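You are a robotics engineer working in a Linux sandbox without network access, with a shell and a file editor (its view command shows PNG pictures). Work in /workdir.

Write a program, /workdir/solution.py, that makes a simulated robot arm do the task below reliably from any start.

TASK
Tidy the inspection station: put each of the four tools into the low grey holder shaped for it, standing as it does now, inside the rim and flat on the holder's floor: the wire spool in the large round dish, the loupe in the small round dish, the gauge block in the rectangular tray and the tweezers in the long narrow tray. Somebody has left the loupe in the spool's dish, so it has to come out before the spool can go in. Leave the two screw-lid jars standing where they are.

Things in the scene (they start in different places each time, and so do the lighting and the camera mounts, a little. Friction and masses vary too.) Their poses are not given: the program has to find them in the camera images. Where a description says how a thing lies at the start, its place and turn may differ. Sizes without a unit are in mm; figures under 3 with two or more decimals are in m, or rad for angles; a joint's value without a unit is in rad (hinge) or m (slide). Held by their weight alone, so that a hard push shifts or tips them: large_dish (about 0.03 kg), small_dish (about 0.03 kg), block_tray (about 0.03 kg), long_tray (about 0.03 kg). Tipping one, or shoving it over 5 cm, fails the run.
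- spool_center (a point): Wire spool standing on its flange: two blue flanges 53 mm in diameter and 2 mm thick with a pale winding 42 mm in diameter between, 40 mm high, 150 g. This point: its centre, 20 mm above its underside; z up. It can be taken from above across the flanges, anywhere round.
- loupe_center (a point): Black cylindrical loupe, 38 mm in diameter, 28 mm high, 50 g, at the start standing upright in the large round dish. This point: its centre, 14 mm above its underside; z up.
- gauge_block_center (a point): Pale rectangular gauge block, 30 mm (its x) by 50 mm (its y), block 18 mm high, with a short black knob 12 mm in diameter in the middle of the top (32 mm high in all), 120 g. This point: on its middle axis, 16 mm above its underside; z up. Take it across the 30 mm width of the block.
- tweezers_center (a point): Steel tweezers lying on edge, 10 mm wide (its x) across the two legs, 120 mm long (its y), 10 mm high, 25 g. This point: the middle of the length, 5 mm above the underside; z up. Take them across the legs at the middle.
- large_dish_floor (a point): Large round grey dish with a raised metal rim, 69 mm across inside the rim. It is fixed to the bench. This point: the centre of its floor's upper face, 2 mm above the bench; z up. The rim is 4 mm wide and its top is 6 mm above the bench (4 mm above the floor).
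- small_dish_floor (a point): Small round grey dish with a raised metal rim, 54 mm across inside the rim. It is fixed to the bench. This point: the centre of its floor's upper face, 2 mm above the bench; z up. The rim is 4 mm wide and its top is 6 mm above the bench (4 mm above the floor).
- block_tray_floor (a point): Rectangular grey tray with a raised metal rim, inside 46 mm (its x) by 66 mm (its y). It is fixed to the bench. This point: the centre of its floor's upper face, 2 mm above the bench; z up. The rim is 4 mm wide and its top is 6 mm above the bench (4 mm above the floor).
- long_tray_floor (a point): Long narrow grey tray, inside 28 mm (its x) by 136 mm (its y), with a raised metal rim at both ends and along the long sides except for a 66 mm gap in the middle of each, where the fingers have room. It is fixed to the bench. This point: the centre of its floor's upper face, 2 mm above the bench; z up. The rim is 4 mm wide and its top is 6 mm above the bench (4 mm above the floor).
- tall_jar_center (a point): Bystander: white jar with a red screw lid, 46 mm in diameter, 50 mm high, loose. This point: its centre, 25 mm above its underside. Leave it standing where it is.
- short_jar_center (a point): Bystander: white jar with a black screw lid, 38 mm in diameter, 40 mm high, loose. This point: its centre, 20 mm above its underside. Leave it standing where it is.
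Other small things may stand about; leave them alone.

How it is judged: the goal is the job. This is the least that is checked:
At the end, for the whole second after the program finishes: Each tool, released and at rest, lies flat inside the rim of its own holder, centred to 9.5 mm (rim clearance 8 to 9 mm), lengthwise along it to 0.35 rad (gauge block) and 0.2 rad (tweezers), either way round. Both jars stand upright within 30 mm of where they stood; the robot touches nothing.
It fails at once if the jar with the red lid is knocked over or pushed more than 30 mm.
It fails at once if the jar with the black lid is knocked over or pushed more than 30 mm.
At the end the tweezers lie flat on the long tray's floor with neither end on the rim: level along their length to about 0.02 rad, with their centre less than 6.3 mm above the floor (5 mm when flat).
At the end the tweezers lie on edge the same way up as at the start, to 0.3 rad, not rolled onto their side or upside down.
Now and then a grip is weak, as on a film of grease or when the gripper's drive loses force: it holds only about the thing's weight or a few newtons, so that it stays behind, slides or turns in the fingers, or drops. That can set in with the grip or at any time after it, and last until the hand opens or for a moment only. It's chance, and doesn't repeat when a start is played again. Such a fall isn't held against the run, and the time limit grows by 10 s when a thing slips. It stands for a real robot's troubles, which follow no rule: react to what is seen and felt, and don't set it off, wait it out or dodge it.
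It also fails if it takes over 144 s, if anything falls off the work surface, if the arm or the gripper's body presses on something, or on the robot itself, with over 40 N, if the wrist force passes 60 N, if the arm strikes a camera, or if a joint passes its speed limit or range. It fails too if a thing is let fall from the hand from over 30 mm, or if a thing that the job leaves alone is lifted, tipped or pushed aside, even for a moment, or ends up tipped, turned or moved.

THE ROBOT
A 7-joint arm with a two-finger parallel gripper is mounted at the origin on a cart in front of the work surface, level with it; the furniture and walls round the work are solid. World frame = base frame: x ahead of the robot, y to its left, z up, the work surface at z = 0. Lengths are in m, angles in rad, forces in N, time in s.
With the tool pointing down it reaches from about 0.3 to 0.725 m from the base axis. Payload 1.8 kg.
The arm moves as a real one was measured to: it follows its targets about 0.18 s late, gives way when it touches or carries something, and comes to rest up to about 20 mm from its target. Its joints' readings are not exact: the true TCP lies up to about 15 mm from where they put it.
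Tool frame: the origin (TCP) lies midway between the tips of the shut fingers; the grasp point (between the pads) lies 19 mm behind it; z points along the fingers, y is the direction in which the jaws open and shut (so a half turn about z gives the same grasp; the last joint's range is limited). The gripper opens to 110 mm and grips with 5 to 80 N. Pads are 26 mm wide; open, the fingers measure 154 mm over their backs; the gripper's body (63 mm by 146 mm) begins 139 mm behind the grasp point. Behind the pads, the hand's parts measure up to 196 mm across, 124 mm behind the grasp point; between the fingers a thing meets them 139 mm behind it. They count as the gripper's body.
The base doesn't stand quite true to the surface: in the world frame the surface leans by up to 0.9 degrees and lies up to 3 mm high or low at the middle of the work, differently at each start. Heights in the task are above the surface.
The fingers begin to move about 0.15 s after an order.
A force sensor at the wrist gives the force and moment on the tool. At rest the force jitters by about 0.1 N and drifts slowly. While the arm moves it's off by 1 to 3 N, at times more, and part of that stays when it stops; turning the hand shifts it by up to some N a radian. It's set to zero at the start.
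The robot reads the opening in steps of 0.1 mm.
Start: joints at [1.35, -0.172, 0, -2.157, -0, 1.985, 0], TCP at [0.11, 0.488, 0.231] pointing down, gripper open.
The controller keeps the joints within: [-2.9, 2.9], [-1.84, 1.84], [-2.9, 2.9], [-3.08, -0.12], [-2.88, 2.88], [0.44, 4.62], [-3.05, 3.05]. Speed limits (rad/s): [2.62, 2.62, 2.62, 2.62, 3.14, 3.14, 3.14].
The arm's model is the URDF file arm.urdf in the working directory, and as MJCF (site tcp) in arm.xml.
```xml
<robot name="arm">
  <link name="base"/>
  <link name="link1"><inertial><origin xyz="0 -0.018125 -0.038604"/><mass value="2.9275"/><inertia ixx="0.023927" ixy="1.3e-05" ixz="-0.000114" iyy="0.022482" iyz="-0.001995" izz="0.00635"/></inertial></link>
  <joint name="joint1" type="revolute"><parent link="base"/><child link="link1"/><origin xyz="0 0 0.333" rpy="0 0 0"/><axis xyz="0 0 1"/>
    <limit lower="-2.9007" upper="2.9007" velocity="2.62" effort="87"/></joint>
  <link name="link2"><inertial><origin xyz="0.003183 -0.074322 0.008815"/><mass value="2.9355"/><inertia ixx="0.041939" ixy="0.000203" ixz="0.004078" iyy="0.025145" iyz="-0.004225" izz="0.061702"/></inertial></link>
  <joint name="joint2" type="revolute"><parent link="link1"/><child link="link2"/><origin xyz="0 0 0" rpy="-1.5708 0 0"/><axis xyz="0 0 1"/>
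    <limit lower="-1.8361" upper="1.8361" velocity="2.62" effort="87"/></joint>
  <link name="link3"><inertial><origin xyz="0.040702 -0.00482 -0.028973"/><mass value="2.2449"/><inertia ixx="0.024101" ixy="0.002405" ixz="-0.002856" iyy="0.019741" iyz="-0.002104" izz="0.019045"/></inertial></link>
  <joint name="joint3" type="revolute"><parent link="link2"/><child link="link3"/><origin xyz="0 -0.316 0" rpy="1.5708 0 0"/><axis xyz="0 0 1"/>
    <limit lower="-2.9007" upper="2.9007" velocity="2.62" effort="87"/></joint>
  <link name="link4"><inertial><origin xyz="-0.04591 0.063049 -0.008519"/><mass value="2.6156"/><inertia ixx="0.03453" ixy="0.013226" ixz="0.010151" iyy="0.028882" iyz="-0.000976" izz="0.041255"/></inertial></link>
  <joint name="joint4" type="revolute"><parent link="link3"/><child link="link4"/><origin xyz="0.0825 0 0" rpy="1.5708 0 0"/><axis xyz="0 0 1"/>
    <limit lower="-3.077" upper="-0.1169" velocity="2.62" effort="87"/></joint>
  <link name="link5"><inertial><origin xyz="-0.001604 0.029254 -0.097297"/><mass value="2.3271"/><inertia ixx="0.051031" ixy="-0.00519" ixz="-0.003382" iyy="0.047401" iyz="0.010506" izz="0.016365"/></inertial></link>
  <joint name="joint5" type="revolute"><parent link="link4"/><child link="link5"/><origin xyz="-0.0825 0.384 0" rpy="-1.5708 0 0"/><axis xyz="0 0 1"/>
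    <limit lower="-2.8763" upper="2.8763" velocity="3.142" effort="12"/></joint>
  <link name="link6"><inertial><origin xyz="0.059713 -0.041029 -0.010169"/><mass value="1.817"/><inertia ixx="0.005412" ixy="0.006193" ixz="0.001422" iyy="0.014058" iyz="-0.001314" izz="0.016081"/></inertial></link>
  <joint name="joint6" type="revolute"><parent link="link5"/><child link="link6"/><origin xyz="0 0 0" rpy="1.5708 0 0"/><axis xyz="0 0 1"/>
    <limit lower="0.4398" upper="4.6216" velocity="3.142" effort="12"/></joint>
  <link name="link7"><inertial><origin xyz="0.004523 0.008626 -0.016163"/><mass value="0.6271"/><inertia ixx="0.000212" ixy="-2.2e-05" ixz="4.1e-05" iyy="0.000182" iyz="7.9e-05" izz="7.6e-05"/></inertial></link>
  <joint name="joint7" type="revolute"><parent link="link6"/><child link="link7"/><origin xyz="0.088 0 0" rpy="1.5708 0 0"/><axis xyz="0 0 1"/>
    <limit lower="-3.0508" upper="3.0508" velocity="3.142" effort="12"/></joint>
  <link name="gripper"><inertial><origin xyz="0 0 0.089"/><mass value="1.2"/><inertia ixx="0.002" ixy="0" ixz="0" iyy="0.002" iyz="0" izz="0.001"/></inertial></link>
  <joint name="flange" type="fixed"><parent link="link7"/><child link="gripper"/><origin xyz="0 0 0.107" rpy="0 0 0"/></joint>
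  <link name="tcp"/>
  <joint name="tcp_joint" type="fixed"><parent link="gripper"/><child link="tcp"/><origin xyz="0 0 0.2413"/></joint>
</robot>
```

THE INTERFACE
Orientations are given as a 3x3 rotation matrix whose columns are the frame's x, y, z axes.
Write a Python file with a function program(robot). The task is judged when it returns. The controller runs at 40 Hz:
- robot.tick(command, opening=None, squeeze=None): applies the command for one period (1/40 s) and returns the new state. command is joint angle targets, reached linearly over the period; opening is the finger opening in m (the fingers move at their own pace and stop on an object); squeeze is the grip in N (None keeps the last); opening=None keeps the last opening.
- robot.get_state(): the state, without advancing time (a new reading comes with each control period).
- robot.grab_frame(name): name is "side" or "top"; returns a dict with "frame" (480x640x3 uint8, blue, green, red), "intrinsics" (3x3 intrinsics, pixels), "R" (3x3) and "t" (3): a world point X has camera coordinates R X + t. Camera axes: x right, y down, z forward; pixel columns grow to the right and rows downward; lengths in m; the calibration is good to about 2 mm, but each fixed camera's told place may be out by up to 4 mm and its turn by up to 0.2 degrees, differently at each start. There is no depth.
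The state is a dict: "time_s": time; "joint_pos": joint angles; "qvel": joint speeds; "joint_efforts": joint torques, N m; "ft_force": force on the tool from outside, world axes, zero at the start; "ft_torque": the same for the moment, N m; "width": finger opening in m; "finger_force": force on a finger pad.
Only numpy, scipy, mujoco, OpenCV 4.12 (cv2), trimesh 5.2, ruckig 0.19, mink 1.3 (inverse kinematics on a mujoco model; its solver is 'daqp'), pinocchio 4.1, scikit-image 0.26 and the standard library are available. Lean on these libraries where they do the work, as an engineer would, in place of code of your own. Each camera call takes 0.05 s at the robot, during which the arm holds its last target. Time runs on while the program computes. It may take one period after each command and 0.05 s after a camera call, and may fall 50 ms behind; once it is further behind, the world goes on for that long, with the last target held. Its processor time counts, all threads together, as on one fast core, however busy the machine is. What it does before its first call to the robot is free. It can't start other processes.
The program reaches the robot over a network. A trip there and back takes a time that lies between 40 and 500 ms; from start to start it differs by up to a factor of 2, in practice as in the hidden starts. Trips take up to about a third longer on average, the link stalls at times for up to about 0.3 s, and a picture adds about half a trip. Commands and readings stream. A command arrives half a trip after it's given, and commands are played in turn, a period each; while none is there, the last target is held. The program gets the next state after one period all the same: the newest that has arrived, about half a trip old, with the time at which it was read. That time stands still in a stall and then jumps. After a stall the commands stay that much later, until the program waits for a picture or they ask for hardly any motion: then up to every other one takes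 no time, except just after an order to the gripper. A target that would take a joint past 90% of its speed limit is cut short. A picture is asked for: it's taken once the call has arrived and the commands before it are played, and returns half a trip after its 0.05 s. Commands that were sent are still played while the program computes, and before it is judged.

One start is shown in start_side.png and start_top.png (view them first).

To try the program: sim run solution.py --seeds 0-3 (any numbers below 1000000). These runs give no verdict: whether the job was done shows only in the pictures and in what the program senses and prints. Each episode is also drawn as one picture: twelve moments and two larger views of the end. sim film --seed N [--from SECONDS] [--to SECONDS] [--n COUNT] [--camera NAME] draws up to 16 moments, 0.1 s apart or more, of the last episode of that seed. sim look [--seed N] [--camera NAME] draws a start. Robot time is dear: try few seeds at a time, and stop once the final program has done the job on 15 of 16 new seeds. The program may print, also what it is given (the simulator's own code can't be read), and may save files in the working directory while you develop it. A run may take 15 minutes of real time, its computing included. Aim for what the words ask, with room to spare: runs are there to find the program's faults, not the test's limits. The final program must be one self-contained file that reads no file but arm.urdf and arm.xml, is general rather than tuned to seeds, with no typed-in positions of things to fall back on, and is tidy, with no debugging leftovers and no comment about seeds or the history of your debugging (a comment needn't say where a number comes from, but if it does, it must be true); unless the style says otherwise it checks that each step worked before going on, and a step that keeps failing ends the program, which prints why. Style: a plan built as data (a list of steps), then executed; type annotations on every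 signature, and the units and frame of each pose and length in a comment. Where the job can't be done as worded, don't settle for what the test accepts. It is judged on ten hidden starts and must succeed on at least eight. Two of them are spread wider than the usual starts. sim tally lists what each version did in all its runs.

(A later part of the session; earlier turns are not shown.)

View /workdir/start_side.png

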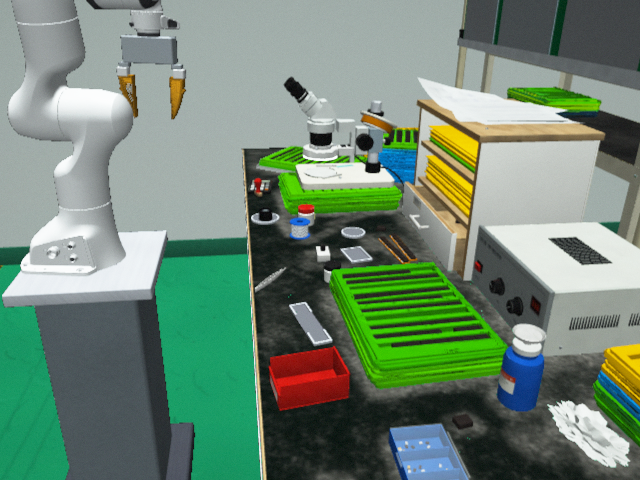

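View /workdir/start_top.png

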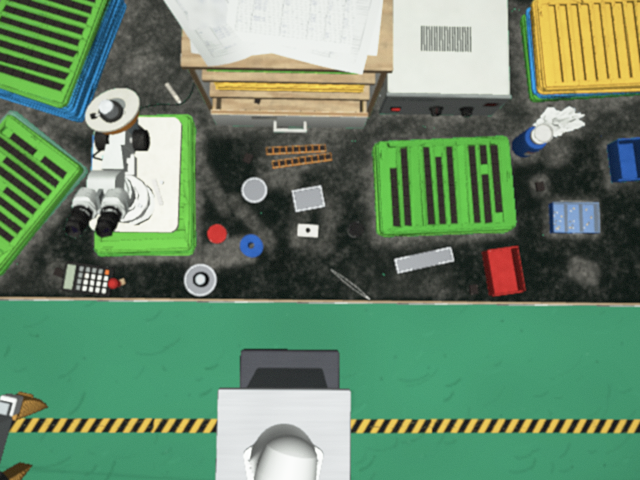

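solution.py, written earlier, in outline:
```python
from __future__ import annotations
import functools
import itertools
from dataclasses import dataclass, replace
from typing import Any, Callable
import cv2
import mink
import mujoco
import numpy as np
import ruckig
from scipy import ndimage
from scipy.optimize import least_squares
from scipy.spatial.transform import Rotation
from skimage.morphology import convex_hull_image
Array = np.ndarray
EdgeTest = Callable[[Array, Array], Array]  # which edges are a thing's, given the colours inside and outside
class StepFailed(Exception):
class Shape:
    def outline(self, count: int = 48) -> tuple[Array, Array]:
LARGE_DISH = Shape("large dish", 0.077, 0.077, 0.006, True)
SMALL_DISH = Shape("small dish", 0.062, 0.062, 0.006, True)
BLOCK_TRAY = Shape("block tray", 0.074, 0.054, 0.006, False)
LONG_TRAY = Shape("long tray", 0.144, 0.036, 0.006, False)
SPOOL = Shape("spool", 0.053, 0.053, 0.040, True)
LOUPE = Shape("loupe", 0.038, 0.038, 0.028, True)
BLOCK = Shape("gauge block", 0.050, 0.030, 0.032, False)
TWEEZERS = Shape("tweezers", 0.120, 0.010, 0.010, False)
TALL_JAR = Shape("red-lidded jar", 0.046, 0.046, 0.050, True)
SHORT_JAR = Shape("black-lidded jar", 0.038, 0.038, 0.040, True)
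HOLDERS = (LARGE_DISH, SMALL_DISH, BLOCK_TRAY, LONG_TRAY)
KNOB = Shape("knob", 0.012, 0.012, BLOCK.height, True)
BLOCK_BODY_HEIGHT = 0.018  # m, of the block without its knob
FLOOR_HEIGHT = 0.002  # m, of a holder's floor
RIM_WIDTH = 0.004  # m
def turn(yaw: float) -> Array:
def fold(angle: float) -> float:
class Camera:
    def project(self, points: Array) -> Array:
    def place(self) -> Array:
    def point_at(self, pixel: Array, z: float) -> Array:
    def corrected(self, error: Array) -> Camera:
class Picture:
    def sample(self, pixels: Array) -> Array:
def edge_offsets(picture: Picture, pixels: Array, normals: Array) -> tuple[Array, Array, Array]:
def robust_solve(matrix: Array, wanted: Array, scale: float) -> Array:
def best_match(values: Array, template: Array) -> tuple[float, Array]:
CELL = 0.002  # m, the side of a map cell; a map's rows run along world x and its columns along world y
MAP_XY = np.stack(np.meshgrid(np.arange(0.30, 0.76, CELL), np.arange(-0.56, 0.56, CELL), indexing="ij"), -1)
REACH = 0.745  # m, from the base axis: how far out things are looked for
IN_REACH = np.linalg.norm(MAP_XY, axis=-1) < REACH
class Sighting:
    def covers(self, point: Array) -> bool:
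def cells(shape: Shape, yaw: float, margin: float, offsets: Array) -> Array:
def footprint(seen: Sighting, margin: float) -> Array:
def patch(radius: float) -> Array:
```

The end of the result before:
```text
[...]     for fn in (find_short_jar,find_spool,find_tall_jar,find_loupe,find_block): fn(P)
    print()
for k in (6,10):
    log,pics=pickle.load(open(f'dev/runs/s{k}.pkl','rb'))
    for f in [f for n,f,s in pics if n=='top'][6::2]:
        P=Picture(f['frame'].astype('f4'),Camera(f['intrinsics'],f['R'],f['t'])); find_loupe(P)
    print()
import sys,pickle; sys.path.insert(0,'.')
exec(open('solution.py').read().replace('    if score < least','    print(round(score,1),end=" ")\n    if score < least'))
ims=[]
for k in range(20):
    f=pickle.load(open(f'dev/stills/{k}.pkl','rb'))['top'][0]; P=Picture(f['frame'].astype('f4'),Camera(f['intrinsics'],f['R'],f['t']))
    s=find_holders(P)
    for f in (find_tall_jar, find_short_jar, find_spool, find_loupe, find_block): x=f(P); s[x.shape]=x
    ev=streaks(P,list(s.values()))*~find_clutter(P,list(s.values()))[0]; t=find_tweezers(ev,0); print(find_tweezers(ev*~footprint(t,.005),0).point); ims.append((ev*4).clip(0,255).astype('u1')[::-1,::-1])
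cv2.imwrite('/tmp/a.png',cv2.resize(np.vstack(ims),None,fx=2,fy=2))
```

```bash
cd /workdir && cp dev/stills/g_931803.pkl dev/stills/20.pkl && cat > dev/h1.py <<'E'
import sys,pickle; sys.path.insert(0,'.')
from solution import *
d=pickle.load(open(f'dev/stills/{sys.argv[1]}.pkl','rb'))['top']; f=d[0]; P=Picture(np.mean([x['frame'] for x in d],0,dtype='f4'),Camera(f['intrinsics'],f['R'],f['t']))
v=plan_view(P,.005)
print({k.name:(s.point.round(3),round(s.yaw,2)) for k,s in find_holders(P).items()})
cv2.imwrite('/tmp/a.png',np.vstack([cv2.resize(v.astype('u1')[::-1,::-1],None,fx=2.5,fy=2.5),cv2.resize(P.image.astype('u1'),(1400,1050))]))
E
python dev/h1.py 20
```

View /tmp/a.png

```text
{'large dish': (array([0.63 , 0.014, 0.005]), 0.0), 'block tray': (array([0.611, 0.126, 0.005]), np.float64(1.01)), 'small dish': (array([ 0.459, -0.411,  0.005]), 0.0)}
```

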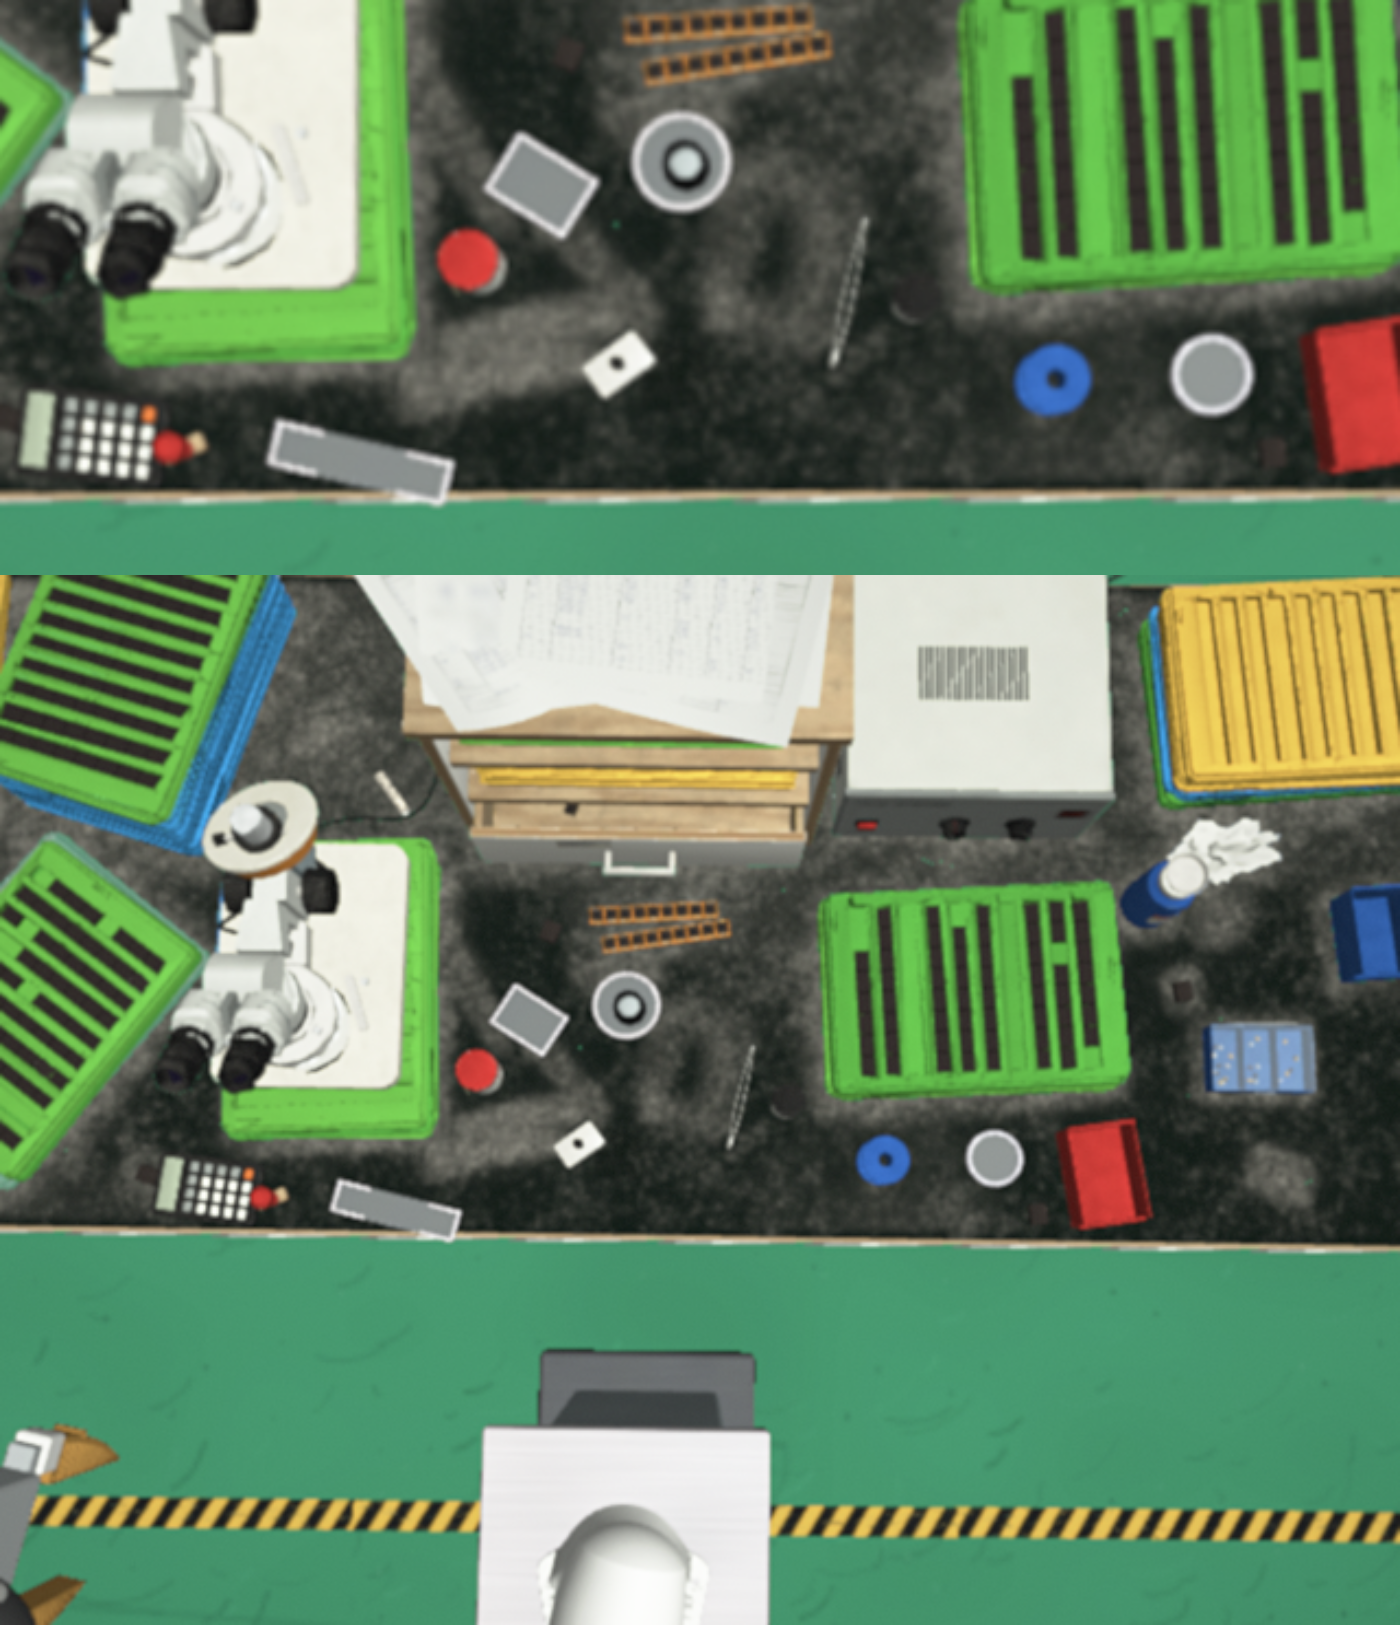

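```bash
cd /workdir && cat > dev/h2.py <<'E'
import sys,pickle; sys.path.insert(0,'.')
from solution import *
d=pickle.load(open(f'dev/stills/{sys.argv[1]}.pkl','rb'))['top']; f=d[0]; P=Picture(np.mean([x['frame'] for x in d],0,dtype='f4'),Camera(f['intrinsics'],f['R'],f['t']))
view=plan_view(P,.005); ims=[]
paleness = np.where(blueness(view) > 45, 255, view.min(2))
print(view[10,280],view[44,415], view[30:36,300])
for threshold in range(91, 190, 14):
        solid = (paleness > threshold).astype(np.uint8); a=solid.copy()
        outlines, _ = cv2.findContours(solid, cv2.RETR_EXTERNAL, cv2.CHAIN_APPROX_SIMPLE)
        cv2.drawContours(solid, outlines, -1, 1, cv2.FILLED); b=solid.copy()
        solid = cv2.morphologyEx(solid, cv2.MORPH_OPEN, disc(0.014))
        ims.append((np.dstack([a,b,solid])*255)[::-1,::-1])
cv2.imwrite('/tmp/a.png',np.vstack([np.hstack(ims[i:i+2]) for i in range(0,8,2)]))
E
python dev/h2.py 20
```

View /tmp/a.png

```text
[108.27605 148.81772  68.4987 ] [143.29622 144.1237  138.49413] [[161.93748  183.75     185.4375  ]
 [148.66666  177.08333  194.60416 ]
 [119.59375  151.66731  172.80403 ]
 [ 84.40625  110.21094  125.35937 ]
 [ 50.619793  64.1862    67.43489 ]
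 [ 38.03385   43.960938  38.78646 ]]
```

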